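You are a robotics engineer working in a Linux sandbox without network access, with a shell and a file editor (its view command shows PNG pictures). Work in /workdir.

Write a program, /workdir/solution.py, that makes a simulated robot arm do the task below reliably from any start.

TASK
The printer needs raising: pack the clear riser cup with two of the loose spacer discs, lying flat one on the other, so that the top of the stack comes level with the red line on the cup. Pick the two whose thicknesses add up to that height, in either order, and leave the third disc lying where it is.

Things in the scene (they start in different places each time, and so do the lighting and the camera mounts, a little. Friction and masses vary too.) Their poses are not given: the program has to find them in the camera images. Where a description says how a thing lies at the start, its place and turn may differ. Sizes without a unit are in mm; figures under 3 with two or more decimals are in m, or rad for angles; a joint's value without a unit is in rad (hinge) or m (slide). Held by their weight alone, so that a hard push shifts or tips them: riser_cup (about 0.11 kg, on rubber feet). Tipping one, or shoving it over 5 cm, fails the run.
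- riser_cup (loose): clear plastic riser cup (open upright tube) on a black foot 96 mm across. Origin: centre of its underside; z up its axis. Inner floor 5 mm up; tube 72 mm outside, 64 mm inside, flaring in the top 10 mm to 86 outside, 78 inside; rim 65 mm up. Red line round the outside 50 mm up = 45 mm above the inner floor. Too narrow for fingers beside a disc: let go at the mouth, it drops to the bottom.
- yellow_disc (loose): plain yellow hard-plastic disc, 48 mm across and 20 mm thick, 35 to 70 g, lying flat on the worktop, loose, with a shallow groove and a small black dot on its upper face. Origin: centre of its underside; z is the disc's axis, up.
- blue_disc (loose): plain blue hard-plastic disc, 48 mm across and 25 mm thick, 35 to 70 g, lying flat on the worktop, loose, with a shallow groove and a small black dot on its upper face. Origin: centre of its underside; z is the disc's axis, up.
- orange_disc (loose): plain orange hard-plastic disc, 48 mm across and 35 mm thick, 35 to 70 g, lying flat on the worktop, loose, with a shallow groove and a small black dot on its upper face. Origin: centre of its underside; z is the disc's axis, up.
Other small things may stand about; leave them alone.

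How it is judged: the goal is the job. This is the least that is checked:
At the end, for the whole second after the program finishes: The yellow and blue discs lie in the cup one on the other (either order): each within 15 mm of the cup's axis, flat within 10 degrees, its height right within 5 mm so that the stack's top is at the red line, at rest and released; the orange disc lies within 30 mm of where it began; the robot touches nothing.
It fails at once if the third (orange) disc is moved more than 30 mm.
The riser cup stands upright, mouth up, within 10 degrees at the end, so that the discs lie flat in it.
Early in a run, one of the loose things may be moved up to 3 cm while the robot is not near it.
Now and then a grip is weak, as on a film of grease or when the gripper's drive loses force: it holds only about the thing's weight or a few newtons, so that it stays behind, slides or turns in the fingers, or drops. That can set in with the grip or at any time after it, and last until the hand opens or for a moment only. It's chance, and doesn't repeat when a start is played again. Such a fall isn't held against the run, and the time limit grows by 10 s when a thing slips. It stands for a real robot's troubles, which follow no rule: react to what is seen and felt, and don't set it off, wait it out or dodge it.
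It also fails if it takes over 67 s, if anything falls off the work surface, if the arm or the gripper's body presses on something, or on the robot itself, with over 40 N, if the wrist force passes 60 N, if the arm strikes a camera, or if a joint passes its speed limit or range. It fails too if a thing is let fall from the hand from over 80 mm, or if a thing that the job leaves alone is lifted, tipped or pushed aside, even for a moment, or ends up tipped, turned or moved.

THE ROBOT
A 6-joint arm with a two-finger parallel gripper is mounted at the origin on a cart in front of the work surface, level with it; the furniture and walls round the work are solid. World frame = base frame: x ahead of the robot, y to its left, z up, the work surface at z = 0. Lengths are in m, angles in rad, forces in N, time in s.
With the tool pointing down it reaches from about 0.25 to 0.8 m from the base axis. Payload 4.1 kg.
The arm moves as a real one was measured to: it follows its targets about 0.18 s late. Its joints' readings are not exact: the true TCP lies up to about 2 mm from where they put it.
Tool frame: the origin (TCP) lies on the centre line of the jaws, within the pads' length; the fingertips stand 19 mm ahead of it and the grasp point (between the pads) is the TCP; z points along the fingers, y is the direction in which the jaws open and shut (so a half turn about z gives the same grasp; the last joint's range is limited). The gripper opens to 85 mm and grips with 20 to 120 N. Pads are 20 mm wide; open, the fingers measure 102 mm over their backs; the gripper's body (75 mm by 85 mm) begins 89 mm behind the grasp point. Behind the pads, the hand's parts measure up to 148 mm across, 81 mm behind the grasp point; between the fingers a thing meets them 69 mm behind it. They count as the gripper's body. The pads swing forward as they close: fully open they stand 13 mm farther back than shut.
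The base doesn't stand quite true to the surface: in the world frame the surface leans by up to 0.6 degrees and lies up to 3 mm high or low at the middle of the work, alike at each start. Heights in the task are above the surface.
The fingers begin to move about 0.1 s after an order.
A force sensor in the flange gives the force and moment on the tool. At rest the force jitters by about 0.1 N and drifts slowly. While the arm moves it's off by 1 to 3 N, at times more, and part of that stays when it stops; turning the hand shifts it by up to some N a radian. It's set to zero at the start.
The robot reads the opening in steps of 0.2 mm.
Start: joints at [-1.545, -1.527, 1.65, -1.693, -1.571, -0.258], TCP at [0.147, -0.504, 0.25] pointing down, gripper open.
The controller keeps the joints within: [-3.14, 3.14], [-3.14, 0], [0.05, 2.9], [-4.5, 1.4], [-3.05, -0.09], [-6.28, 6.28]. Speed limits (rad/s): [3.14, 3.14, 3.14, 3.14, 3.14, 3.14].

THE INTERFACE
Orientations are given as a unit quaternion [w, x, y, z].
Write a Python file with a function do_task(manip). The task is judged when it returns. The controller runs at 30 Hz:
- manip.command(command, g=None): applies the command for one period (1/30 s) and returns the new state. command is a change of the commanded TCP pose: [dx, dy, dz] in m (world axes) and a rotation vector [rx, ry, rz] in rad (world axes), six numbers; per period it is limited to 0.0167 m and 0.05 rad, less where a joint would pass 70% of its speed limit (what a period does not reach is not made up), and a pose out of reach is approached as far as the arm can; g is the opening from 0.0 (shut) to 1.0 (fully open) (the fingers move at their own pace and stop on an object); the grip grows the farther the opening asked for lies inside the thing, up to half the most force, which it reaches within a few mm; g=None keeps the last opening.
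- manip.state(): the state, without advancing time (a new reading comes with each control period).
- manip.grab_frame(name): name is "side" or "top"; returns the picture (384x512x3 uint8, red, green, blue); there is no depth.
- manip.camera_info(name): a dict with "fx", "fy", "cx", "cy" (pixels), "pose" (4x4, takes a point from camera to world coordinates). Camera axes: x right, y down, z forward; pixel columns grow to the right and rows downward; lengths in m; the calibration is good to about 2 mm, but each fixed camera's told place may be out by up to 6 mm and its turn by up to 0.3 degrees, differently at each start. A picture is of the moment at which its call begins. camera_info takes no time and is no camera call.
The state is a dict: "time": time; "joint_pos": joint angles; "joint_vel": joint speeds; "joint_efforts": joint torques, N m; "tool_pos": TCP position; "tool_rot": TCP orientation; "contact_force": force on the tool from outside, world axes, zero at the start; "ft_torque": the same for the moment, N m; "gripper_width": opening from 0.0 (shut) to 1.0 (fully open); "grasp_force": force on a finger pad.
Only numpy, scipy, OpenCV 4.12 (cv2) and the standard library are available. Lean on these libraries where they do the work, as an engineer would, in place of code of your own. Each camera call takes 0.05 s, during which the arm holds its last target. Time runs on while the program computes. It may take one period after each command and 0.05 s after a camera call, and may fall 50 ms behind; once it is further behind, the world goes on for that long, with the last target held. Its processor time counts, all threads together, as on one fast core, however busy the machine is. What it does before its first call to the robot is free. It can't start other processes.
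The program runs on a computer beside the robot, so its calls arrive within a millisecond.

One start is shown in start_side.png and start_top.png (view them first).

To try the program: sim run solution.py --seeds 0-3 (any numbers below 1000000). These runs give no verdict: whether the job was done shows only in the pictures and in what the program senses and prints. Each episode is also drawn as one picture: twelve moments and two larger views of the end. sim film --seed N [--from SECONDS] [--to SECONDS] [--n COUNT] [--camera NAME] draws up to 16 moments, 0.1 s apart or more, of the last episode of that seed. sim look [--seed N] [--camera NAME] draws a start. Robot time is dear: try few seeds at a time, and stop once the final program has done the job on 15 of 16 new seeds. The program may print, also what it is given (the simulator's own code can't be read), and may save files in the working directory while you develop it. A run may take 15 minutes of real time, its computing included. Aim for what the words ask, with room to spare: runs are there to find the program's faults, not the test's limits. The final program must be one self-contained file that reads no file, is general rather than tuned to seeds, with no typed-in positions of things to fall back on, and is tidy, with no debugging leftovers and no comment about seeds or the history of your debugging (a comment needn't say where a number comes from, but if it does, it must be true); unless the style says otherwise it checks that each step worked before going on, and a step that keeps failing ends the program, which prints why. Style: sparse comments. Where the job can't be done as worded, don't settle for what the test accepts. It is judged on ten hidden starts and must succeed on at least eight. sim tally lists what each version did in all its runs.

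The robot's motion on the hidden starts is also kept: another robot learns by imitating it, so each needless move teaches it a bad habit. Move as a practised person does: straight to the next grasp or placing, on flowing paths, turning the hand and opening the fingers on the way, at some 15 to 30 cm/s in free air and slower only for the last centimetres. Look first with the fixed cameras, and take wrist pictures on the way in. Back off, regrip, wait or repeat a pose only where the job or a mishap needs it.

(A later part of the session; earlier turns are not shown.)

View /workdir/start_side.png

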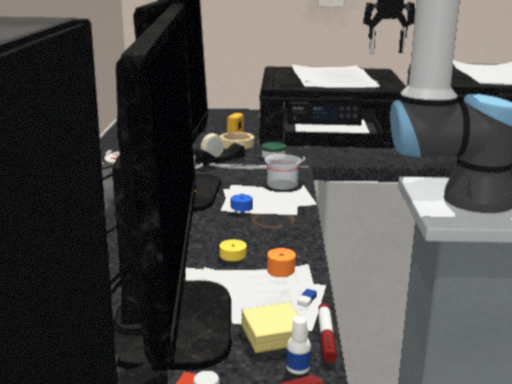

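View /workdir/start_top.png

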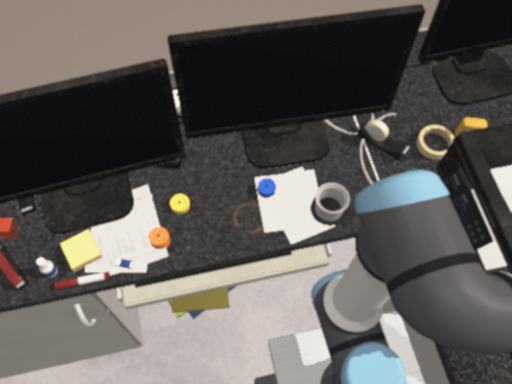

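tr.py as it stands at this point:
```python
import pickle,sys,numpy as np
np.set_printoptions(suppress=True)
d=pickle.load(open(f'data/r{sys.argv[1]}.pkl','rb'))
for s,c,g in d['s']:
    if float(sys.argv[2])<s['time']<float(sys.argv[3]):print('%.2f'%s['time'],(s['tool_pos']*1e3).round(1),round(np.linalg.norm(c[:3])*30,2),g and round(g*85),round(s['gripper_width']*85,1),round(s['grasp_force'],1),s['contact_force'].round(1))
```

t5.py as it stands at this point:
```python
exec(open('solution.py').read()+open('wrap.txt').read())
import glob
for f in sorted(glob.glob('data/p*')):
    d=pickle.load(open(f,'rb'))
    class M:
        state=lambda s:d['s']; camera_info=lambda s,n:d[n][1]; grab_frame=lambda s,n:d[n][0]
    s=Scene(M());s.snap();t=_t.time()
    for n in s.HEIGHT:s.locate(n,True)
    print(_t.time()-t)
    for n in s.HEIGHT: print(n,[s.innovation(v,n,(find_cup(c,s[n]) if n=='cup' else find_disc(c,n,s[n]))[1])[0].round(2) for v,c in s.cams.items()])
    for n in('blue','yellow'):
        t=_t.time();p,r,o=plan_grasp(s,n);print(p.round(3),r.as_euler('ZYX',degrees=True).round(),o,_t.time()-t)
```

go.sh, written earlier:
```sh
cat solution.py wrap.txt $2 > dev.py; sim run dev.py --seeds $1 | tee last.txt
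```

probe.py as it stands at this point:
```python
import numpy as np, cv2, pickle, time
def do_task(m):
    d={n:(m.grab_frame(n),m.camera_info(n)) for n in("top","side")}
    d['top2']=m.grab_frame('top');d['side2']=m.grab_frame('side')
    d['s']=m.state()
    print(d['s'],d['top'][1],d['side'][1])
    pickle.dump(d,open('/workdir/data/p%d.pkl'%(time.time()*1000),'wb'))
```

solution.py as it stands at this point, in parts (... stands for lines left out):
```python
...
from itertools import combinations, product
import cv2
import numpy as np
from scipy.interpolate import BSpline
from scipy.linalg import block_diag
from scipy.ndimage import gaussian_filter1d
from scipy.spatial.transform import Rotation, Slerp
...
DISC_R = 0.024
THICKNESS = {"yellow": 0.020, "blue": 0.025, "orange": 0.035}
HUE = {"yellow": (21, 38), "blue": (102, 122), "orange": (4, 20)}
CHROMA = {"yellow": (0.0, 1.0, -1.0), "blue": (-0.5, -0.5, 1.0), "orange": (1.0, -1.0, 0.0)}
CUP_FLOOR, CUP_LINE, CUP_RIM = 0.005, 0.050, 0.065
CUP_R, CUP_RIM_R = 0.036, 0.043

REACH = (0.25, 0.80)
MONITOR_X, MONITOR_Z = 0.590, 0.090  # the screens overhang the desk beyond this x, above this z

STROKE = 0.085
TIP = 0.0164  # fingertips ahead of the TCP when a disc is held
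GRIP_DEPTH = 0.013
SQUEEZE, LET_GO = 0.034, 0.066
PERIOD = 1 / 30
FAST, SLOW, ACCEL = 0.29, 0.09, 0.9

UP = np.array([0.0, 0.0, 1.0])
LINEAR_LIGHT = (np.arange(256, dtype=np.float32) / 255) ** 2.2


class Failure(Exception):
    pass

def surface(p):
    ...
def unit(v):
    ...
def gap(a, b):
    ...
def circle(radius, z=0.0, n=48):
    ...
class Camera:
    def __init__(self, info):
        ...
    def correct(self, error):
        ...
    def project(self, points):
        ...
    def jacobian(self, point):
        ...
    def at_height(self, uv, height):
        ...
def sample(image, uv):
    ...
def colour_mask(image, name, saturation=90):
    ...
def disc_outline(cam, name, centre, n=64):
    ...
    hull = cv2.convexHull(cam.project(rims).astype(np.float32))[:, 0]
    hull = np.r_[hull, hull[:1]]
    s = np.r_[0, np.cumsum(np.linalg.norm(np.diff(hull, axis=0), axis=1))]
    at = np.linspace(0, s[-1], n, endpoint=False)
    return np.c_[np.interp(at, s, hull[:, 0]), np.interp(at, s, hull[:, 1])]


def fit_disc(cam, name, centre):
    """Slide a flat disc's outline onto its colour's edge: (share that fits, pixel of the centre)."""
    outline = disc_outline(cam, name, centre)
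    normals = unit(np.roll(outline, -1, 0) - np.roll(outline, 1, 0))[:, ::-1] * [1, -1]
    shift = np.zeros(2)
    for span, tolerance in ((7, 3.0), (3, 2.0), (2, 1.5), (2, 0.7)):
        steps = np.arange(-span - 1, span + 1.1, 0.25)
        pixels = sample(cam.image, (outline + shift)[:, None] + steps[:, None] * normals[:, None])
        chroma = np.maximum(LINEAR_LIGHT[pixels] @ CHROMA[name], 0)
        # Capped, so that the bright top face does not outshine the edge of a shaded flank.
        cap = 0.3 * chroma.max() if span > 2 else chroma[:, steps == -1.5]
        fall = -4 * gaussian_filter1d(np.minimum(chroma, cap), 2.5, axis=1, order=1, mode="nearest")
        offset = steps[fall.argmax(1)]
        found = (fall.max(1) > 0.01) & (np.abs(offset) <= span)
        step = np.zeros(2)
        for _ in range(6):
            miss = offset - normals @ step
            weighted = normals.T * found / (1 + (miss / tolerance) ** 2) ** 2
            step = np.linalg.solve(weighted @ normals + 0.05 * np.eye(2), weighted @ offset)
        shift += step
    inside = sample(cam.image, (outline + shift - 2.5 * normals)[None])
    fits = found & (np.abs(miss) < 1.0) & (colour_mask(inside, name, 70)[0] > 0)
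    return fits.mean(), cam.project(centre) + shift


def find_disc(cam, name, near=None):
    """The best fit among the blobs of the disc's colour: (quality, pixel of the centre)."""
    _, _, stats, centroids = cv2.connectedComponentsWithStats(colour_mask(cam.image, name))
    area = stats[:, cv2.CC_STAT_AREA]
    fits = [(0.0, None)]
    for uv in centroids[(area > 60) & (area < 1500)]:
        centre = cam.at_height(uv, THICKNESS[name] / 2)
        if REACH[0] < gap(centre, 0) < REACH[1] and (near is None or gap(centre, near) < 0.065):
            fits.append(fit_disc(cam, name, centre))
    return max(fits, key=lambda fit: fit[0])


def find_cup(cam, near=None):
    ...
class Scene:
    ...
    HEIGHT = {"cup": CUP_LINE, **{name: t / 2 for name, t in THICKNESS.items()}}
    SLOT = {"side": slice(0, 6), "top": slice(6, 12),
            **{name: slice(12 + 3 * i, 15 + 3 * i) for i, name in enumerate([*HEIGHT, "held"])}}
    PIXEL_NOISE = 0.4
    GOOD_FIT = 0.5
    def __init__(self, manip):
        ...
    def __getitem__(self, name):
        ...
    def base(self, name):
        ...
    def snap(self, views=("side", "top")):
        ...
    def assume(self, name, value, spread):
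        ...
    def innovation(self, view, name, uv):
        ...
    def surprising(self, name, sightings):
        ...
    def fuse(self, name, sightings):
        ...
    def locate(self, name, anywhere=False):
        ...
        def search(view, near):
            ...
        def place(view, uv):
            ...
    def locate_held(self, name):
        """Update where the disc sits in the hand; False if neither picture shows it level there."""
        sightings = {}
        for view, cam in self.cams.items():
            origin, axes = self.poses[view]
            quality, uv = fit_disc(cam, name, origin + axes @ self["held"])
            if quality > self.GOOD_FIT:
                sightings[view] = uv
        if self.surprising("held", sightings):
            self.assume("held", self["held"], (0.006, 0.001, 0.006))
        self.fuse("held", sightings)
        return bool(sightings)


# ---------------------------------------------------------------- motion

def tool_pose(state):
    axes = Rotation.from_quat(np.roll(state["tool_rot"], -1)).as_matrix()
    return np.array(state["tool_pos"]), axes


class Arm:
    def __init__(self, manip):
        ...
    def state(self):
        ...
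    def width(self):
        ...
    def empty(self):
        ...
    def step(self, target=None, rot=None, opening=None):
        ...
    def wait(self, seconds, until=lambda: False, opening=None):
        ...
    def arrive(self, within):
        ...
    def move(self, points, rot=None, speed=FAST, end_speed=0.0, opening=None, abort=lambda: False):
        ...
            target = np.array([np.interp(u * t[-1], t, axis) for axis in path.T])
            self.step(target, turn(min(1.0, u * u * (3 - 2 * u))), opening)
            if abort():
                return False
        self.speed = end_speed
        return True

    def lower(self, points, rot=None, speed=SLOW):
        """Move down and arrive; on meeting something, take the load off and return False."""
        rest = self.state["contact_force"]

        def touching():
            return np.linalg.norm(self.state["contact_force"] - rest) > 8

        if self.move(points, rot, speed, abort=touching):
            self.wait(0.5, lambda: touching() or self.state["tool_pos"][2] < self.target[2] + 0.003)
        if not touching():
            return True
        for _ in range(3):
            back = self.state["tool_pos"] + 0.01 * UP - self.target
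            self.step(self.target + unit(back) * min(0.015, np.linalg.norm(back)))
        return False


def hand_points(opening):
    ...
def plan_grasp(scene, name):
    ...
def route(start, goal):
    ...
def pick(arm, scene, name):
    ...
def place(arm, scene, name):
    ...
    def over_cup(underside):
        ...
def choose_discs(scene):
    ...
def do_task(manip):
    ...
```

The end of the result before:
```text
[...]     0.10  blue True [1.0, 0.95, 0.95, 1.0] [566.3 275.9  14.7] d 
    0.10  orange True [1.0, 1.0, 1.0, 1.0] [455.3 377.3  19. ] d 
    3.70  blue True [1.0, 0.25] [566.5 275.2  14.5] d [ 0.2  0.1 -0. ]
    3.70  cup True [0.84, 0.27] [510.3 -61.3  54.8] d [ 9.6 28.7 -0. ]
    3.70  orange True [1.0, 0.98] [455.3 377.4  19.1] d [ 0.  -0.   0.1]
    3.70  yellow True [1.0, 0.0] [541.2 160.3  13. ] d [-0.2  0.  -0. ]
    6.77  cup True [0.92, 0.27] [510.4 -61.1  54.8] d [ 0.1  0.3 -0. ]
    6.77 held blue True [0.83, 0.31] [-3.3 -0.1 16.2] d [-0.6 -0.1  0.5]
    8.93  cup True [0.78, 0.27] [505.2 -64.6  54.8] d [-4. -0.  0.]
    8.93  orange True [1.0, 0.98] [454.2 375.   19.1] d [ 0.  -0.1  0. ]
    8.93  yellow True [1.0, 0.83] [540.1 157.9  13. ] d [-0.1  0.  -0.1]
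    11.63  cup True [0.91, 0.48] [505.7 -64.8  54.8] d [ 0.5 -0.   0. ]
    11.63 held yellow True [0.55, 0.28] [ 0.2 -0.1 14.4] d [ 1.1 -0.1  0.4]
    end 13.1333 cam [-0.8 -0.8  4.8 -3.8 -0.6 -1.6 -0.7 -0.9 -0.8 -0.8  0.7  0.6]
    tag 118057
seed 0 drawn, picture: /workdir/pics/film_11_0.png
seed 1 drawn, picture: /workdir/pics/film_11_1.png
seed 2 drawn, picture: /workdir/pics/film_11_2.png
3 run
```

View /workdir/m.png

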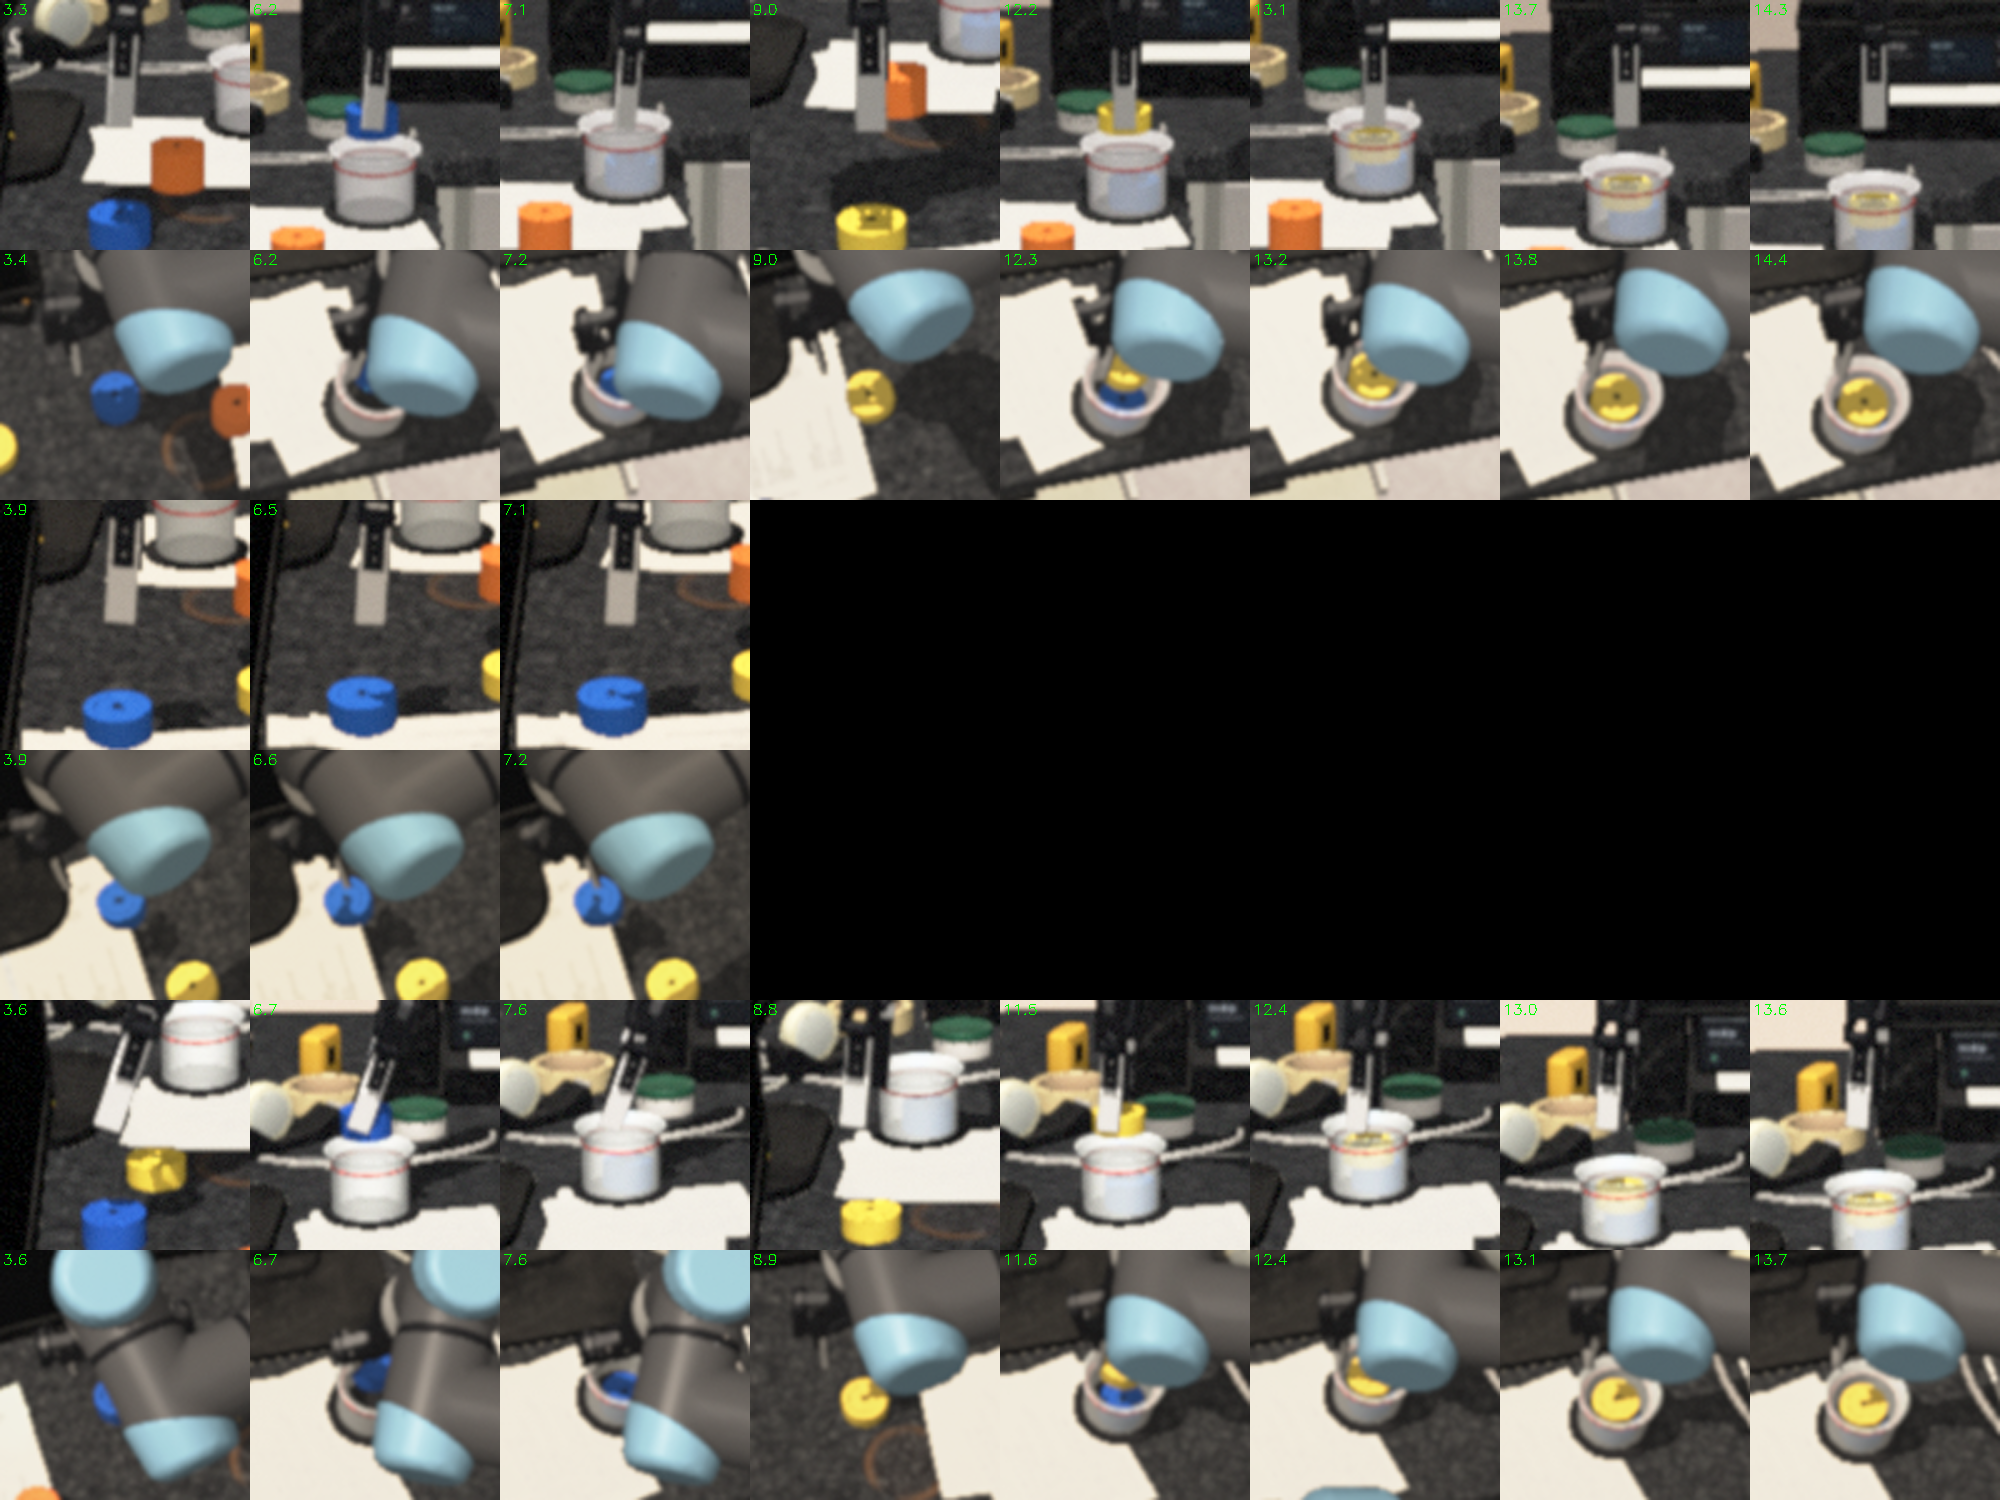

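```bash
cd /workdir; python3 tr.py 118057 6.5 8.2;echo; python3 tr.py 400917 5.0 5.7; echo;python3 tr.py 175469 4.5 5.0; sim film --seed 2 --from 7.2 --to 8.3 --n 12 --camera side
```

```text
6.53 [510.4 -46.5 118.4] 0.02 None 43.2 61.7 [ 0.8 -0.1 -0. ]
6.57 [509.6 -50.5 117.1] 0.0 None 43.2 61.7 [-0.   0.4 -0.7]
6.60 [509.  -53.6 115.8] 0.0 None 43.2 61.7 [-1.  -0.2 -0.7]
6.63 [508.5 -55.9 114.8] 0.0 None 43.2 61.7 [-0.9  0.3 -0.4]
6.67 [508.2 -57.5 114. ] 0.0 None 43.2 61.7 [-0.8  0.5 -0.8]
6.80 [507.6 -60.5 112.4] 0.01 None 43.2 61.7 [ 0.2  1.3 -0.4]
6.83 [507.5 -60.8 112.3] 0.04 None 43.2 61.7 [-0.2  1.4  0.1]
6.87 [507.5 -61.  112.1] 0.07 None 43.2 61.7 [-0.1  1.5  0.3]
6.90 [507.4 -61.4 111.8] 0.08 None 43.2 61.7 [-0.3  1.6  0.3]
6.93 [507.3 -61.9 111.3] 0.09 None 43.2 61.7 [-0.2  1.5  0.7]
6.97 [507.3 -62.4 110.2] 0.09 None 43.2 61.7 [-0.3  1.2  0.5]
7.00 [507.1 -62.9 108.8] 0.09 None 43.2 61.7 [-0.2  1.1  0.5]
7.03 [507.  -63.4 107. ] 0.08 None 43.2 61.7 [-0.6  1.4  0.4]
7.07 [507.  -63.8 105. ] 0.07 None 43.2 61.7 [-0.5  1.1  0.2]
7.10 [506.9 -64.  102.7] 0.04 None 43.2 61.7 [-0.6  1.2  0.3]
7.13 [506.8 -64.2 100.3] 0.01 None 43.2 61.7 [0.2 1.2 0.1]
7.17 [506.8 -64.3  98.1] 0.0 None 43.2 61.7 [-0.2  1.2 -0.2]
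7.20 [506.7 -64.4  96.1] 0.0 None 43.2 61.7 [-0.6  1.1 -0.4]
7.23 [506.6 -64.4  94.6] 0.0 None 43.2 61.7 [-0.7  0.9 -0.3]
7.27 [506.6 -64.5  93.5] 0.0 None 43.2 61.7 [-0.6  1.   0.1]
7.30 [506.6 -64.5  92.7] 0.0 66 43.2 61.7 [-0.4  1.1 -0.1]
7.33 [506.6 -64.5  92. ] 0.0 66 43.2 61.7 [-0.6  1.4 -0.5]
7.37 [506.6 -64.6  91.6] 0.0 66 43.2 61.7 [-0.6  1.5 -0.1]
7.40 [506.6 -64.6  91.3] 0.0 66 46.7 12.2 [-0.6  1.4  0. ]
7.43 [506.6 -64.6  91.1] 0.0 66 51.7 0.0 [-0.5  1.3  0.6]
7.47 [506.6 -64.6  91. ] 0.0 66 56.6 0.0 [-0.5  1.4  0.6]
7.50 [506.7 -64.6  90.9] 0.0 None 61.6 0.0 [-0.6  1.4  0.6]
7.53 [506.7 -64.6  90.8] 0.0 None 65.3 0.0 [-0.3  1.2  0.6]
7.57 [506.7 -64.6  90.8] 0.0 None 66.0 0.0 [-0.6  1.4  0.5]
7.70 [506.7 -64.6  90.7] 0.02 85 66.0 0.0 [-0.5  1.5  0.3]
7.73 [506.7 -64.6  90.7] 0.04 85 66.0 0.0 [-0.5  1.3  0.3]
7.77 [506.6 -64.6  90.8] 0.07 85 66.0 0.0 [-0.7  1.4  0. ]
7.80 [506.6 -64.5  91.1] 0.1 85 69.6 0.0 [-0.8  1.3  0.1]
7.83 [506.6 -64.5  91.8] 0.13 85 74.3 0.0 [-0.8  0.5 -0.2]
7.87 [506.6 -64.2  93. ] 0.15 85 79.3 0.0 [-1.2  0.8 -0.3]
7.90 [506.6 -63.7  94.9] 0.17 85 84.0 0.0 [-1.6  0.1 -0.5]
7.93 [506.8 -62.7  97.3] 0.2 85 84.9 0.0 [-1.1 -0.  -0.4]
7.97 [507.1 -61.1 100.1] 0.23 85 84.9 0.0 [-0.6 -0.3 -0.2]
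8.00 [507.6 -58.7 103.2] 0.26 85 84.9 0.0 [-0.6 -0.   0.3]
8.03 [508.2 -55.3 106.5] 0.29 85 84.9 0.0 [-1.   0.2  0.2]
8.07 [509.  -50.9 109.7] 0.29 85 84.9 0.0 [-1.4  0.2  1. ]
8.10 [509.9 -45.4 112.9] 0.29 85 84.9 0.0 [ 0.  -0.5  1.6]
8.13 [511.  -39.  115.8] 0.29 85 84.9 0.0 [-0.6  0.1  0.8]
8.17 [512.1 -31.8 118.5] 0.29 85 84.9 0.0 [-0.2 -0.7  0.5]

5.03 [537.2 369.1  29.8] 0.0 34 51.7 0.0 [1.  3.9 0.6]
5.07 [537.2 369.1  29.8] 0.0 34 46.9 9.3 [-3.   2.6 14. ]
5.10 [537.6 369.3  30.5] 0.0 34 42.9 61.6 [ 0.5  3.9 10.5]
5.13 [537.7 369.4  30.7] 0.03 None 42.9 62.1 [0.9 4.1 8.3]
5.17 [537.7 369.4  30.7] 0.03 None 42.9 62.1 [1.2 4.4 7.5]
5.20 [537.7 369.4  30.7] 0.07 None 42.9 61.9 [1.9 4.5 4.3]
5.23 [537.5 369.3  30.8] 0.1 None 42.9 61.5 [1.2 4.5 0.3]
5.27 [537.2 369.1  31.2] 0.13 None 42.9 61.2 [ 1.   4.1 -0.9]
5.30 [537.  369.   32.2] 0.16 None 42.9 61.1 [ 0.8  3.6 -0.9]
5.33 [536.9 368.9  34. ] 0.19 None 44.8 39.7 [ 0.5  3.9 -1.4]
5.37 [536.9 368.6  36.6] 0.22 None 46.9 9.1 [ 0.8  3.9 -1.2]
5.40 [536.8 368.2  40. ] 0.25 None 47.4 3.0 [ 0.8  3.7 -1.4]
5.43 [536.7 367.4  44.3] 0.25 None 47.6 1.5 [ 1.1  4.1 -1.7]
5.47 [536.6 366.1  49.3] 0.26 None 46.7 0.0 [ 0.8  4.5 -0.7]
5.50 [536.5 364.3  55. ] 0.26 None 39.6 0.0 [ 0.9  4.1 -0.5]
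5.53 [536.2 361.9  61.1] 0.27 None 34.7 0.0 [1.5 4.8 0. ]
5.57 [535.9 358.6  67.5] 0.0 None 34.0 0.0 [2.5 5.2 0.6]
5.60 [535.5 354.8  73.7] 0.0 None 34.0 0.0 [0.7 4.4 0.4]
5.63 [535.2 351.2  79.3] 0.0 None 34.0 0.0 [1.4 3.7 1.6]
5.67 [534.8 348.2  83.7] 0.0 None 34.0 0.0 [1.  2.7 1.2]

4.53 [529.9 212.1  31.1] 0.0 34 46.9 9.3 [-9.2 -1.8 13.2]
4.57 [530.4 212.2  31.8] 0.0 34 43.2 60.9 [-6.5 -2.4 12.3]
4.60 [530.5 212.2  31.9] 0.03 None 43.2 61.7 [-6.3 -2.3  9.8]
4.63 [530.5 212.2  31.9] 0.03 None 43.2 61.6 [-5.5 -2.   8.2]
4.67 [530.4 212.2  32. ] 0.08 None 43.2 61.2 [-4.  -2.2  3.2]
4.70 [530.2 212.2  32.1] 0.1 None 43.2 61.0 [-5.1 -2.3 -0.9]
4.73 [529.9 212.1  32.5] 0.13 None 43.2 61.0 [-5.  -2.6 -1.6]
4.77 [529.7 212.   33.6] 0.16 None 43.2 61.0 [-5.4 -2.8 -2. ]
4.80 [529.6 211.9  35.5] 0.19 None 43.2 61.0 [-5.2 -2.3 -2.3]
4.83 [529.5 211.7  38.2] 0.22 None 43.2 61.0 [-4.9 -2.2 -2.4]
4.87 [529.3 211.3  41.7] 0.25 None 43.2 61.0 [-4.9 -2.4 -2.1]
4.90 [529.1 210.6  46.1] 0.26 None 43.2 61.0 [-4.6 -2.2 -2. ]
4.93 [528.7 209.6  51.3] 0.26 None 43.2 61.0 [-4.3 -1.  -1.9]
4.97 [528.1 208.   57.2] 0.26 None 43.2 61.0 [-4.5 -1.7 -1.4]
picture: /workdir/pics/part_0_2.png
```

View /workdir/pics/part_0_2.png

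```bash
cd /workdir; cat > t6.py <<'E'
import pickle
from solution import *
rows=[]
for tag in('175469','118057'):
    d=pickle.load(open(f'data/r{tag}.pkl','rb'));r=[];r2=[]
    for n,st,f,x in d['f']:
        cam=Camera(d['info'][n]);x=d['f'][-1][3];cam.correct(x[Scene.SLOT[n]]);cam.image=f
        q,uv=find_cup(cam,x[12:15]);print(n,st['time'],round(q,2),(cam.at_height(uv,.05)*1e3).round(1))
        if n=='side' and st['time']>6:
            p=cv2.getRectSubPix(f,(56,56),tuple(map(float,uv.round()+.5)));r.append(cv2.resize(p,(280,280),interpolation=2))
            c=LINEAR_LIGHT[p]@[-.5,-.5,1];r2.append(cv2.resize(np.dstack([np.clip(128+c*500,0,255).astype('u1')]*3),(280,280),interpolation=2))
    rows+=[np.hstack(r),np.hstack(r2)]
cv2.imwrite('z.png',np.vstack(rows)[...,::-1])
E
python3 t6.py
```

View /workdir/z.png

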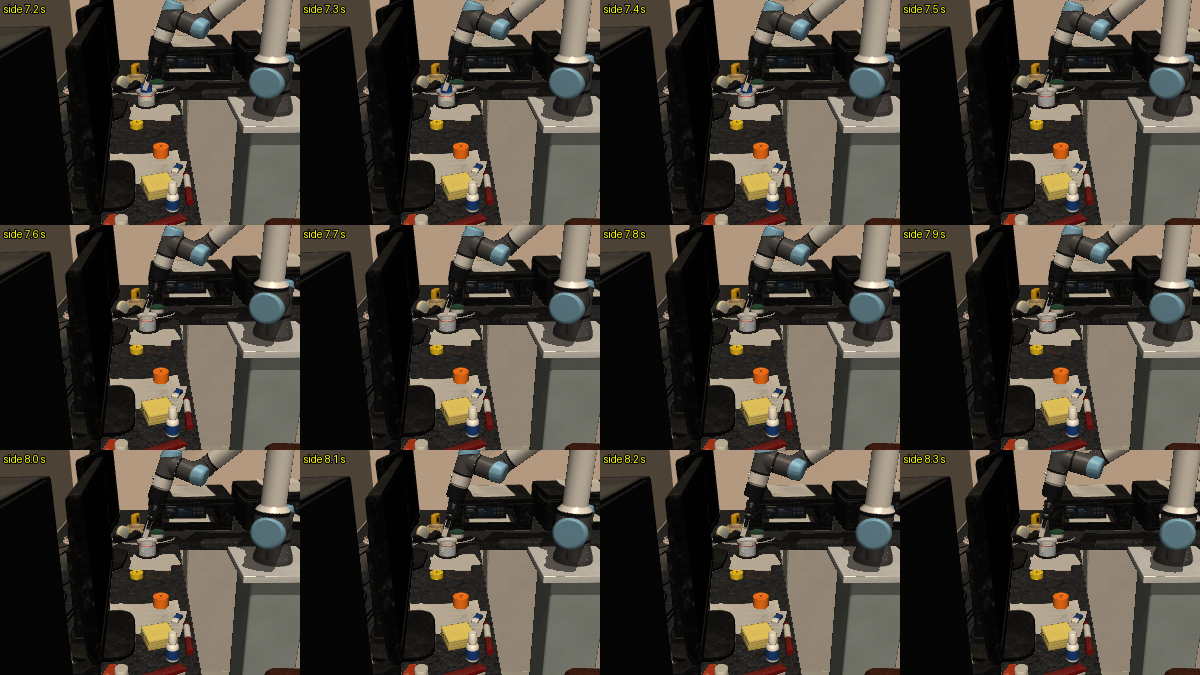

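```text
side 0.0 0.93 [421.9 -49.8  54.5]
top 0.05 0.67 [421.3 -48.3  54.5]
side 3.3333 0.93 [421.9 -49.8  54.5]
top 3.3833 0.43 [421.  -48.2  54.5]
side 6.2 0.94 [421.9 -49.8  54.5]
top 6.25 0.42 [420.8 -48.2  54.5]
side 7.1333 0.9 [420.2 -49.8  54.5]
top 7.1833 0.29 [419.7 -47.9  54.5]
side 8.9667 0.97 [420.1 -50.5  54.5]
top 9.0167 0.08 [384.8  30.   53.8]
side 12.2333 0.96 [420.2 -50.6  54.5]
top 12.2833 0.5 [418.2 -48.   54.5]
side 13.1 0.81 [420.2 -49.8  54.5]
top 13.15 0.38 [418.8 -48.2  54.5]
side 13.7333 0.8 [420.1 -49.3  54.5]
top 13.7833 0.63 [419.6 -48.4  54.5]
side 14.3333 0.81 [420.3 -49.3  54.5]
top 14.3833 0.62 [419.8 -48.5  54.5]
side 0.0 0.91 [499.8 -93.3  55. ]
top 0.05 0.7 [497.8 -92.9  55. ]
side 3.6 0.84 [508.7 -65.8  54.8]
top 3.65 0.27 [508.  -64.7  54.8]
side 6.6667 0.91 [509.1 -65.8  54.8]
top 6.7167 0.27 [507.7 -65.7  54.8]
side 7.5667 0.91 [506.  -67.1  54.8]
top 7.6167 0.26 [503.3 -66.1  54.8]
side 8.8333 0.78 [505.1 -65.9  54.8]
top 8.8833 0.27 [504.6 -66.   54.8]
side 11.5333 0.91 [505.8 -65.9  54.8]
top 11.5833 0.48 [503.6 -65.9  54.8]
side 12.4 0.79 [505.8 -65.9  54.8]
top 12.45 0.33 [504.6 -66.   54.8]
side 13.0333 0.79 [505.8 -65.9  54.8]
top 13.0833 0.52 [504.7 -65.9  54.8]
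side 13.6333 0.79 [505.8 -65.9  54.8]
top 13.6833 0.57 [504.7 -65.9  54.8]
```

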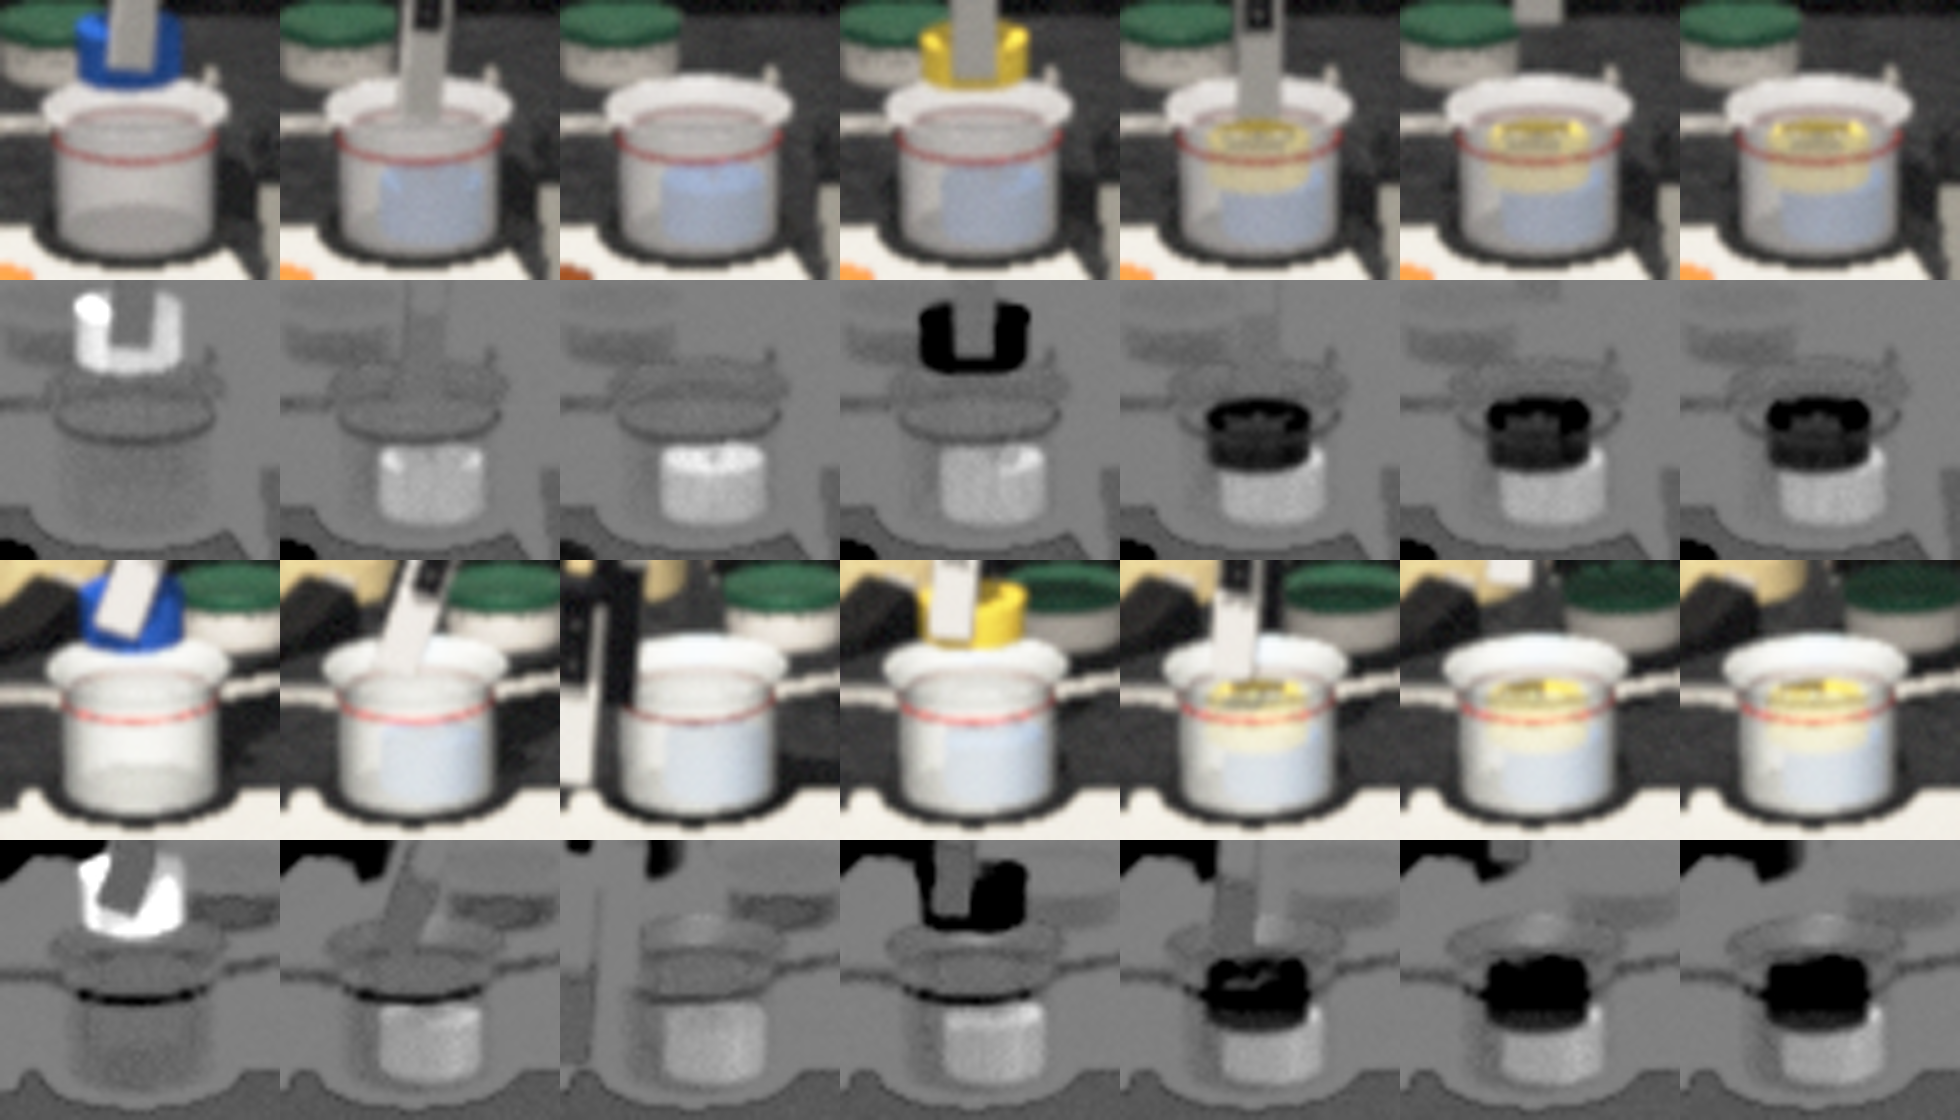

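```bash
cd /workdir; cp solution.py v1.py; python3 - <<'E'
s=open('solution.py').read()
a=s.index("def fit_disc");b=s.index("def find_disc")
s=s[:a]+'''def fit_disc(cam, name, centre, through_wall=False):
    """Slide a flat disc's outline onto its colour's edge: (share that fits, pixel of the centre)."""
    outline = disc_outline(cam, name, centre)
    normals = unit(np.roll(outline, -1, 0) - np.roll(outline, 1, 0))[:, ::-1] * [1, -1]
    model = np.c_[normals, np.ones(len(normals))]  # shift, and the blur's swelling of the outline
    shift = np.zeros(2)
    for span, tolerance in ((7, 3.0), (3, 2.0), (2, 1.5), (2, 1.0)):
        steps = np.arange(-span - 1, span + 1.1, 0.25)
        pixels = sample(cam.image, (outline + shift)[:, None] + steps[:, None] * normals[:, None])
        chroma = LINEAR_LIGHT[pixels] @ CHROMA[name]
        chroma = np.maximum(chroma - np.median(chroma[:, -1]), 0)
        # Capped, so that the bright top face does not outshine the edge of a shaded flank.
        cap = 0.5 * np.percentile(chroma[:, 0], 80) if span > 2 else chroma[:, steps == -1.5]
        fall = -4 * gaussian_filter1d(np.minimum(chroma, cap), 2.5, axis=1, order=1, mode="nearest")
        offset = steps[fall.argmax(1)]
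        found = (fall.max(1) > 0.01) & (np.abs(offset) <= span)
        step = np.zeros(3)
        for _ in range(6):
            miss = offset - model @ step
            weighted = model.T * found / (1 + (miss / tolerance) ** 2) ** 2
            step = np.linalg.solve(weighted @ model + np.diag([0.05, 0.05, 15]), weighted @ offset)
        shift += step[:2]
    fits = found & (np.abs(miss) < 1.0)
    if not through_wall:
        inside = sample(cam.image, (outline + shift - 2.5 * normals)[None])
        fits &= colour_mask(inside, name, 70)[0] > 0
    return fits.mean(), cam.project(centre) + shift


'''+s[b:]
s=s.replace('''        self.fuse("held", sightings)
        return bool(sightings)
''','''        self.fuse("held", sightings)
        return bool(sightings)

    def lies_in_cup(self, name, level):
        """Whether the side picture shows the disc flat in the cup, its underside at that height."""
        cam = self.cams["side"]
        centre = self.base("cup") + (level + THICKNESS[name] / 2) * UP
        quality, uv = fit_disc(cam, name, centre, through_wall=True)
        across, up = np.linalg.solve(cam.jacobian(centre)[:, ::2], uv - cam.project(centre))
        return quality > self.GOOD_FIT and abs(across) < 0.012 and abs(up) < 0.005
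''')
a=s.index("def pick(")
s=s[:a]+'''def grip(arm):
    """Close on the disc, once more if the grip comes out weak; True if it is held firmly."""
    def firm():
        return arm.state["grasp_force"] > 15

    if not arm.wait(0.7, lambda: firm() or arm.empty(), opening=SQUEEZE):
        arm.wait(0.6, lambda: arm.width > LET_GO - 0.002, opening=LET_GO)
        arm.wait(0.6, lambda: firm() or arm.empty(), opening=SQUEEZE)
    return firm() and not arm.empty() and arm.width < 2 * DISC_R + 0.003


def pick(arm, scene, name):
    """Grip the disc where it lies; False if that did not work."""
    tcp, rot, opening = plan_grasp(scene, name)
    hover = tcp + 0.065 * UP
    arm.move(route(arm.target, hover), rot, end_speed=SLOW, opening=opening)

    before = {thing: scene[thing] for thing in sorted(scene.known)}
    scene.snap()
    seen = {thing: scene.locate(thing) for thing in before}
    if not seen[name] and scene.locate(name, anywhere=True):
        return False
    if max(gap(scene[thing], was) for thing, was in before.items()) > 0.005:
        tcp, rot, opening = plan_grasp(scene, name)
    else:
        tcp = tcp + (scene[name] - before[name]) * [1, 1, 0]
    if gap(tcp, hover) > 0.008 or (rot * arm.rot.inv()).magnitude() > 0.05:
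        arm.move([tcp + 0.06 * UP, tcp + 0.05 * UP], rot, end_speed=SLOW, opening=opening)

    if not (arm.lower([tcp + 0.04 * UP, tcp + 0.02 * UP, tcp], 0.14, opening) and grip(arm)):
        return False
    origin, axes = tool_pose(arm.state)
    centre = scene.base(name) + THICKNESS[name] / 2 * UP
    scene.assume("held", axes.T @ (centre - origin) * [1, 0, 1], (0.004, 0.0007, 0.001))
    scene.known.discard(name)
    return True


def place(arm, scene, name):
    """Carry the disc to the cup's mouth and let go; False if it was lost on the way."""
    def over_cup(underside):
        centre = scene.base("cup") + (underside + THICKNESS[name] / 2) * UP
        return centre - arm.rot.apply(scene["held"])

    high, hover = over_cup(CUP_RIM + 0.025), over_cup(CUP_RIM + 0.014)
    lift = [np.r_[arm.target[:2], high[2]]]
    if min(gap(scene[thing], scene[name]) for thing in scene.known) < 0.11:
        lift.insert(0, arm.target + 0.01 * UP)
    if not arm.move([*lift, high, hover], abort=arm.empty):
        return False

    axes = arm.rot.as_matrix()
    lowest_corner = PAD_WIDTH / 2 * abs(axes[2, 0]) - TIP * axes[2, 2]
    for _ in range(ATTEMPTS):
        arm.arrive(0.006)
        scene.snap()
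        scene.locate("cup")
        if arm.empty():
            return False
        scene.locate_held(name)
        xy = over_cup(CUP_RIM)[:2]
        heights = hover[2] - 0.003, hover[2] - 0.012, surface(xy) + CUP_RIM + 0.002 + lowest_corner
        if arm.lower([np.r_[xy, z] for z in heights]):
            # Easing off lets the flexed fingers relax without flicking the disc.
            for opening in 2 * DISC_R + np.linspace(-0.004, 0.002, 6):
                arm.step(opening=opening)
            arm.wait(1.0, lambda: arm.width > LET_GO - 0.002, opening=LET_GO)
            return True
        arm.move([hover])
    raise Failure(f"the {name} disc keeps catching on the cup's rim")


def landed(arm, scene, name, level):
    """Whether the disc has come to lie in the cup, allowing it a moment to settle."""
    for _ in range(3):
        scene.snap(["side"])
        if scene.lies_in_cup(name, level):
            return True
        arm.wait(0.1)
    return False


def find(arm, scene, name):
    """Find a thing anywhere on the worktop, taking the arm out of the cameras' way if need be."""
    if scene.locate(name, anywhere=True):
        return
    if "cup" in scene.known and arm.target[2] < 0.2:
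        aside = scene.base("cup") + [-0.04, -0.1, 0.22]
        arm.move([np.r_[arm.target[:2], aside[2]], aside], opening=STROKE)
    arm.wait(0.3)
    scene.snap()
    if not scene.locate(name, anywhere=True):
        raise Failure("the cup is not to be seen" if name == "cup" else
                      f"the {name} disc is not to be seen lying flat within reach")


def pack(arm, scene, name, level):
    for _ in range(ATTEMPTS):
        if pick(arm, scene, name):
            if not place(arm, scene, name):
                print(f"The {name} disc slipped from the hand.")
                arm.wait(0.3, opening=STROKE)
            if gap(arm.target, scene["cup"]) < 0.1 and landed(arm, scene, name, level):
                return
        rise = surface(arm.target) + CUP_RIM + TIP + 0.015 - arm.target[2]
        if rise > 0.01:
            arm.wait(0.6, lambda: arm.width > LET_GO - 0.002, opening=max(LET_GO, arm.width))
            arm.move([arm.target + rise * UP])
        scene.snap()
        scene.locate("cup")
        find(arm, scene, name)
        if gap(scene[name], scene["cup"]) < CUP_R + DISC_R - 0.005:
            raise Failure(f"the {name} disc is lodged askew in the cup, out of the fingers' reach")
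    raise Failure(f"the {name} disc is not in the cup after {ATTEMPTS} tries")


def choose_discs():
    """The pair that fills the cup to the line; the thicker first, as it hangs lower for the long drop."""
    depth = CUP_LINE - CUP_FLOOR
    pair = min(combinations(THICKNESS, 2), key=lambda p: abs(sum(map(THICKNESS.get, p)) - depth))
    return sorted(pair, key=THICKNESS.get, reverse=True)


def do_task(manip):
    arm, scene = Arm(manip), Scene(manip)
    try:
        scene.snap()
        for name in ("cup", *THICKNESS):
            find(arm, scene, name)
        level = CUP_FLOOR
        for name in choose_discs():
            pack(arm, scene, name, level)
            level += THICKNESS[name]
        arm.move([arm.target + 0.05 * UP])
        arm.arrive(0.003)
        print("Done: the stack is level with the red line.")
    except Failure as reason:
        print(f"Stopped: {reason}.")
'''
s=s.replace("def lower(self, points, rot=None, speed=SLOW):","def lower(self, points, speed=SLOW, opening=None):").replace("self.move(points, rot, speed, abort=touching)","self.move(points, speed=speed, opening=opening, abort=touching)")
s=s.replace("STROKE = 0.085","STROKE, PAD_WIDTH = 0.085, 0.020").replace("0.29, 0.09, 0.9\n","0.29, 0.09, 0.9\nATTEMPTS = 4\n")
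open('solution.py','w').write(s)
w=open('wrap.txt').read()
w=w.replace("def do_task(m):","""_l = Scene.lies_in_cup
def _l2(s, name, level):
    cam = s.cams['side']; c = s.base('cup') + (level + THICKNESS[name] / 2) * UP
    q, uv = fit_disc(cam, name, c, True); r = _l(s, name, level)
    print('%.2f' % s.manip.state()['time'], 'IN CUP', name, r, round(q, 2), (np.linalg.solve(cam.jacobian(c)[:, ::2], uv - cam.project(c)) * 1e3).round(1), 'yaw/lean', Rotation.from_matrix(s.poses['side'][1]).as_euler('ZYX', degrees=True)[:2].round()); return r
Scene.lies_in_cup = _l2
def do_task(m):""")
open('wrap.txt','w').write(w)
E
python3 t5.py | grep -v '^\['
cat > t7.py <<'E'
import solution as B,v1 as A,cv2,pickle,glob,numpy as np
d=pickle.load(open(sorted(glob.glob('data/p*'))[3],'rb'))
for M in(A,B):
    cam=M.Camera(d['top'][1]);Q=[];W=[]
    for l in open('looks.txt'):
        im=cv2.imread(l.split()[1])[...,::-1].copy();q=[];w=[]
        for n in M.THICKNESS:
            cam.image=im;a,uv=M.find_disc(cam,n);q.append(a)
            cam.image=cv2.circle(im.copy(),tuple(map(int,uv)),14,(50,50,50),-1);w.append(M.find_disc(cam,n)[0])
        Q.append(q);W.append(w)
    print(np.sort(Q,0)[:6].T.round(2),np.argmin(Q,0)+20,np.mean(Q,0),'false',np.max(W,0))
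E
python3 t7.py; sh go.sh 0-2
```

```text
0.20  cup True [0.93, 0.69, 0.69, 0.93] [501.2 -89.   54.9] d 
0.20  yellow True [1.0, 1.0, 1.0, 1.0] [541.7 161.3  13.2] d 
0.20  blue True [1.0, 0.92, 0.92, 1.0] [566.5 276.   14.8] d 
0.20  orange True [1.0, 1.0, 1.0, 1.0] [455.3 376.9  18.9] d 
0.06542754173278809
cup [array([-0.36,  0.08]), array([0.15, 0.41])]
yellow [array([0.41, 0.27]), array([-0.02, -0.6 ])]
blue [array([0.01, 0.09]), array([ 0.06, -0.04])]
orange [array([-0.09, -0.27]), array([-0.16,  0.15])]
0.20  cup True [0.9, 0.59, 0.59, 0.9] [429.7 -57.7  54.7] d 
0.20  yellow True [1.0, 1.0, 1.0, 1.0] [449.3 207.   12.4] d 
0.20  blue True [0.84, 1.0, 1.0, 0.84] [409.1 351.9  13.9] d 
0.20  orange True [1.0, 1.0, 1.0, 1.0] [442.7  69.1  21.3] d 
0.061402320861816406
cup [array([-0.1 , -0.22]), array([-0.01,  0.12])]
yellow [array([0.19, 0.36]), array([ 0.12, -0.3 ])]
blue [array([0.08, 0.05]), array([-0.04, -0.13])]
orange [array([-0.2 , -0.27]), array([-0.04,  0.31])]
0.20  cup True [1.03, 0.72, 0.72, 1.03] [490.6  28.7  54.1] d 
0.20  yellow True [1.0, 1.0, 1.0, 1.0] [439.5 337.2  11.7] d 
0.20  blue True [1.0, 1.0, 1.0, 1.0] [537.6 368.8  14. ] d 
0.20  orange True [1.0, 1.0, 1.0, 1.0] [433.4 147.2  20.4] d 
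0.05731964111328125
cup [array([-0.12,  0.11]), array([0.11, 0.26])]
yellow [array([ 0.25, -0.08]), array([-0.13, -0.36])]
blue [array([-0.11, -0.22]), array([-0.07,  0.23])]
orange [array([0.01, 0.14]), array([ 0.07, -0.04])]
0.20  cup True [0.95, 0.67, 0.67, 0.95] [422.9 -46.8  54.4] d 
0.20  yellow True [1.0, 1.0, 1.0, 1.0] [492.7 331.4  11.7] d 
0.20  blue True [1.0, 1.0, 1.0, 1.0] [530.8 211.9  15. ] d 
0.20  orange True [1.0, 1.0, 1.0, 1.0] [489.1  95.2  20.9] d 
0.05709648132324219
cup [array([-0.2, -0.1]), array([0.1, 0.3])]
yellow [array([0.39, 0.03]), array([-0.11, -0.6 ])]
blue [array([-0.01,  0.15]), array([ 0.09, -0.  ])]
orange [array([-0.13,  0.03]), array([0.06, 0.2 ])]
[[0.62 0.62 0.64 0.64 0.64 0.64]
 [0.56 0.61 0.61 0.62 0.62 0.62]
 [0.45 0.73 0.8  0.91 0.91 0.94]] [51 52 24] [0.734375   0.81328125 0.9671875 ] false [0.625    0.       0.421875]
[[0.88 1.   1.   1.   1.   1.  ]
 [0.91 0.92 0.94 0.97 0.98 0.98]
 [0.47 0.91 0.94 1.   1.   1.  ]] [20 53 24] [0.996875   0.99257812 0.9828125 ] false [0.84375 0.      0.4375 ]
seed 0: ran (15.98 s, 0.05 s of it while the program computed)
  peaks (forces smoothed over 0.04 s; joint_speed as a share of its limit): {'wrist_N': 12.55, 'joint_speed': 0.23}
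  printed:
    0.10  cup True [0.95, 0.67, 0.67, 0.95] [422.9 -46.8  54.4] d 
    0.10  yellow True [1.0, 1.0, 1.0, 1.0] [492.7 331.4  11.7] d 
    0.10  blue True [1.0, 1.0, 1.0, 1.0] [530.8 211.8  15. ] d 
    0.10  orange True [1.0, 1.0, 1.0, 1.0] [489.1  95.2  20.9] d 
    3.48  blue True [1.0, 1.0] [530.6 211.9  14.9] d [-0.1  0.1 -0.1]
    3.48  cup True [0.95, 0.43] [422.1 -46.1  54.6] d [ 0.1 -0.   0. ]
    3.48  orange True [1.0, 1.0] [489.   95.1  20.9] d [-0.1 -0.2 -0. ]
    3.48  yellow True [1.0, 1.0] [501.6 344.3  11.8] d [ 9.2 12.7 -0.1]
    6.35  cup True [0.95, 0.42] [421.7 -46.2  54.6] d [0. 0. 0.]
    6.35 held blue True [0.84, 0.08] [-0.6 -0.1 17.1] d [ 0.5 -0.1  0.6]
    7.37 IN CUP blue True 1.0 [-0.5  0. ] yaw/lean [-0. -5.]
    9.20  cup True [0.96, 0.08] [421.2 -48.7  54.7] d [ 0.  -0.1  0.1]
    9.20  orange True [0.66, 1.0] [488.3  92.8  20.9] d [ 0.1  0.1 -0. ]
    9.20  yellow True [1.0, 1.0] [501.  342.3  11.7] d [-0.2  0.1 -0. ]
    12.47  cup True [0.95, 0.49] [421.1 -48.6  54.8] d [ 0. -0.  0.]
    12.47 held yellow True [0.86, 0.34] [-0.5 -0.1 14.6] d [-0.1 -0.1  0.4]
    13.42 IN CUP yellow True 1.0 [-2.6  2.5] yaw/lean [-0. -0.]
    Done: the stack is level with the red line.
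    end 14.0833 cam [ 2.1 -2.2  5.4 -2.4 -1.  -1.8 -2.5  0.  -0.3 -1.3  1.7  2.7]
    tag 175469
seed 1: ran (16.0 s)
  peaks (forces smoothed over 0.04 s; joint_speed as a share of its limit): {'wrist_N': 14.69, 'joint_speed': 0.21}
  printed:
    0.10  cup True [1.04, 0.71, 0.71, 1.04] [490.6  28.7  54.1] d 
    0.10  yellow True [1.0, 1.0, 1.0, 1.0] [439.5 337.2  11.7] d 
    0.10  blue True [1.0, 1.0, 1.0, 1.0] [537.6 368.7  14. ] d 
    0.10  orange True [1.0, 1.0, 1.0, 1.0] [433.4 147.1  20.3] d 
    3.97  blue True [1.0, 0.86] [537.6 368.6  14.1] d [0.1 0.1 0.1]
    3.97  cup True [1.05, 0.09] [490.6  27.2  53.8] d [ 0.1 -0.1 -0. ]
    3.97  orange True [1.0, 1.0] [433.5 146.8  20.3] d [ 0.  -0.1 -0.1]
    3.97  yellow True [1.0, 1.0] [430.1 318.5  11.4] d [ -9.5 -18.1  -0.3]
    7.03  cup True [1.06, 0.4] [490.6  27.2  53.8] d [ 0. -0. -0.]
    7.03 held blue True [0.84, 0.3] [-1.1 -0.1 17.3] d [-0.  -0.1  0.7]
    8.05 IN CUP blue True 0.97 [ 0.5 -2.6] yaw/lean [ 0. -5.]
    9.55  cup True [1.03, 0.14] [490.5  24.   54. ] d [ 0.1  0.  -0. ]
    9.55  orange True [0.86, 1.0] [433.1 143.8  20.5] d [ 0. -0.  0.]
    9.55  yellow True [1.0, 1.0] [429.8 315.4  11.4] d [ 0.  -0.1 -0.1]
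    12.48  cup True [1.03, 0.49] [490.6  24.1  53.9] d [ 0.1  0.  -0. ]
    12.48 held yellow True [0.78, 0.62] [-0.7  0.  14.6] d [-0.1  0.   0.5]
    13.43 IN CUP yellow True 1.0 [-2.9  0.3] yaw/lean [-0. -0.]
    Done: the stack is level with the red line.
    end 14.1 cam [-1.   1.5 -1.  -0.5  0.4 -0.7  0.6 -3.   0.4 -1.7 -0.5 -0.7]
    tag 400917
seed 2: ran (15.32 s, 0.05 s of it while the program computed)
  peaks (forces smoothed over 0.04 s; joint_speed as a share of its limit): {'wrist_N': 12.78, 'joint_speed': 0.27}
  printed:
    0.10  cup True [0.91, 0.7, 0.7, 0.91] [501.2 -89.2  54.9] d 
    0.10  yellow True [1.0, 1.0, 1.0, 1.0] [541.7 161.3  13.2] d 
    0.10  blue True [1.0, 0.95, 0.95, 1.0] [566.5 276.   14.8] d 
    0.10  orange True [1.0, 1.0, 1.0, 1.0] [455.4 377.   19. ] d 
    3.75  blue True [1.0, 0.38] [566.5 275.1  14.6] d [ 0.1  0.2 -0.1]
    3.75  cup True [0.85, 0.25] [510.3 -61.7  54.8] d [ 9.8 28.6  0. ]
    3.75  orange True [1.0, 1.0] [455.3 376.8  19.1] d [-0.  -0.3  0.1]
    3.75  yellow True [1.0, 0.0] [541.3 159.9  13. ] d [-0.4  0.  -0. ]
    6.82  cup True [0.91, 0.27] [510.4 -61.9  54.8] d [ 0.1  0.3 -0. ]
    6.82 held blue True [0.83, 0.38] [-3.3 -0.1 16.2] d [-0.6 -0.1  0.5]
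    7.80 IN CUP blue True 0.97 [-0.8 -0.4] yaw/lean [  0. -20.]
    9.10  cup True [0.75, 0.27] [509.4 -65.6  54.8] d [ 0.2 -0.3  0. ]
    9.10  orange True [1.0, 1.0] [454.3 374.5  19.1] d [ 0.  -0.1  0. ]
    9.10  yellow True [1.0, 1.0] [540.3 157.6  13.1] d [0.  0.2 0. ]
    11.80  cup True [0.93, 0.47] [509.8 -66.1  54.8] d [ 0.3 -0.2  0. ]
    11.80 held yellow True [0.53, 0.34] [-0.2 -0.1 14.4] d [ 0.7 -0.1  0.3]
    12.75 IN CUP yellow True 1.0 [0.1 1.8] yaw/lean [-10.  -5.]
    Done: the stack is level with the red line.
    end 13.4167 cam [-1.1 -0.2  5.2 -3.9 -0.7 -1.4 -0.3 -1.3 -1.3 -0.9  0.9  0.2]
    tag 118057
seed 0 drawn, picture: /workdir/pics/film_14_0.png
seed 1 drawn, picture: /workdir/pics/film_14_1.png
seed 2 drawn, picture: /workdir/pics/film_14_2.png
3 run
```

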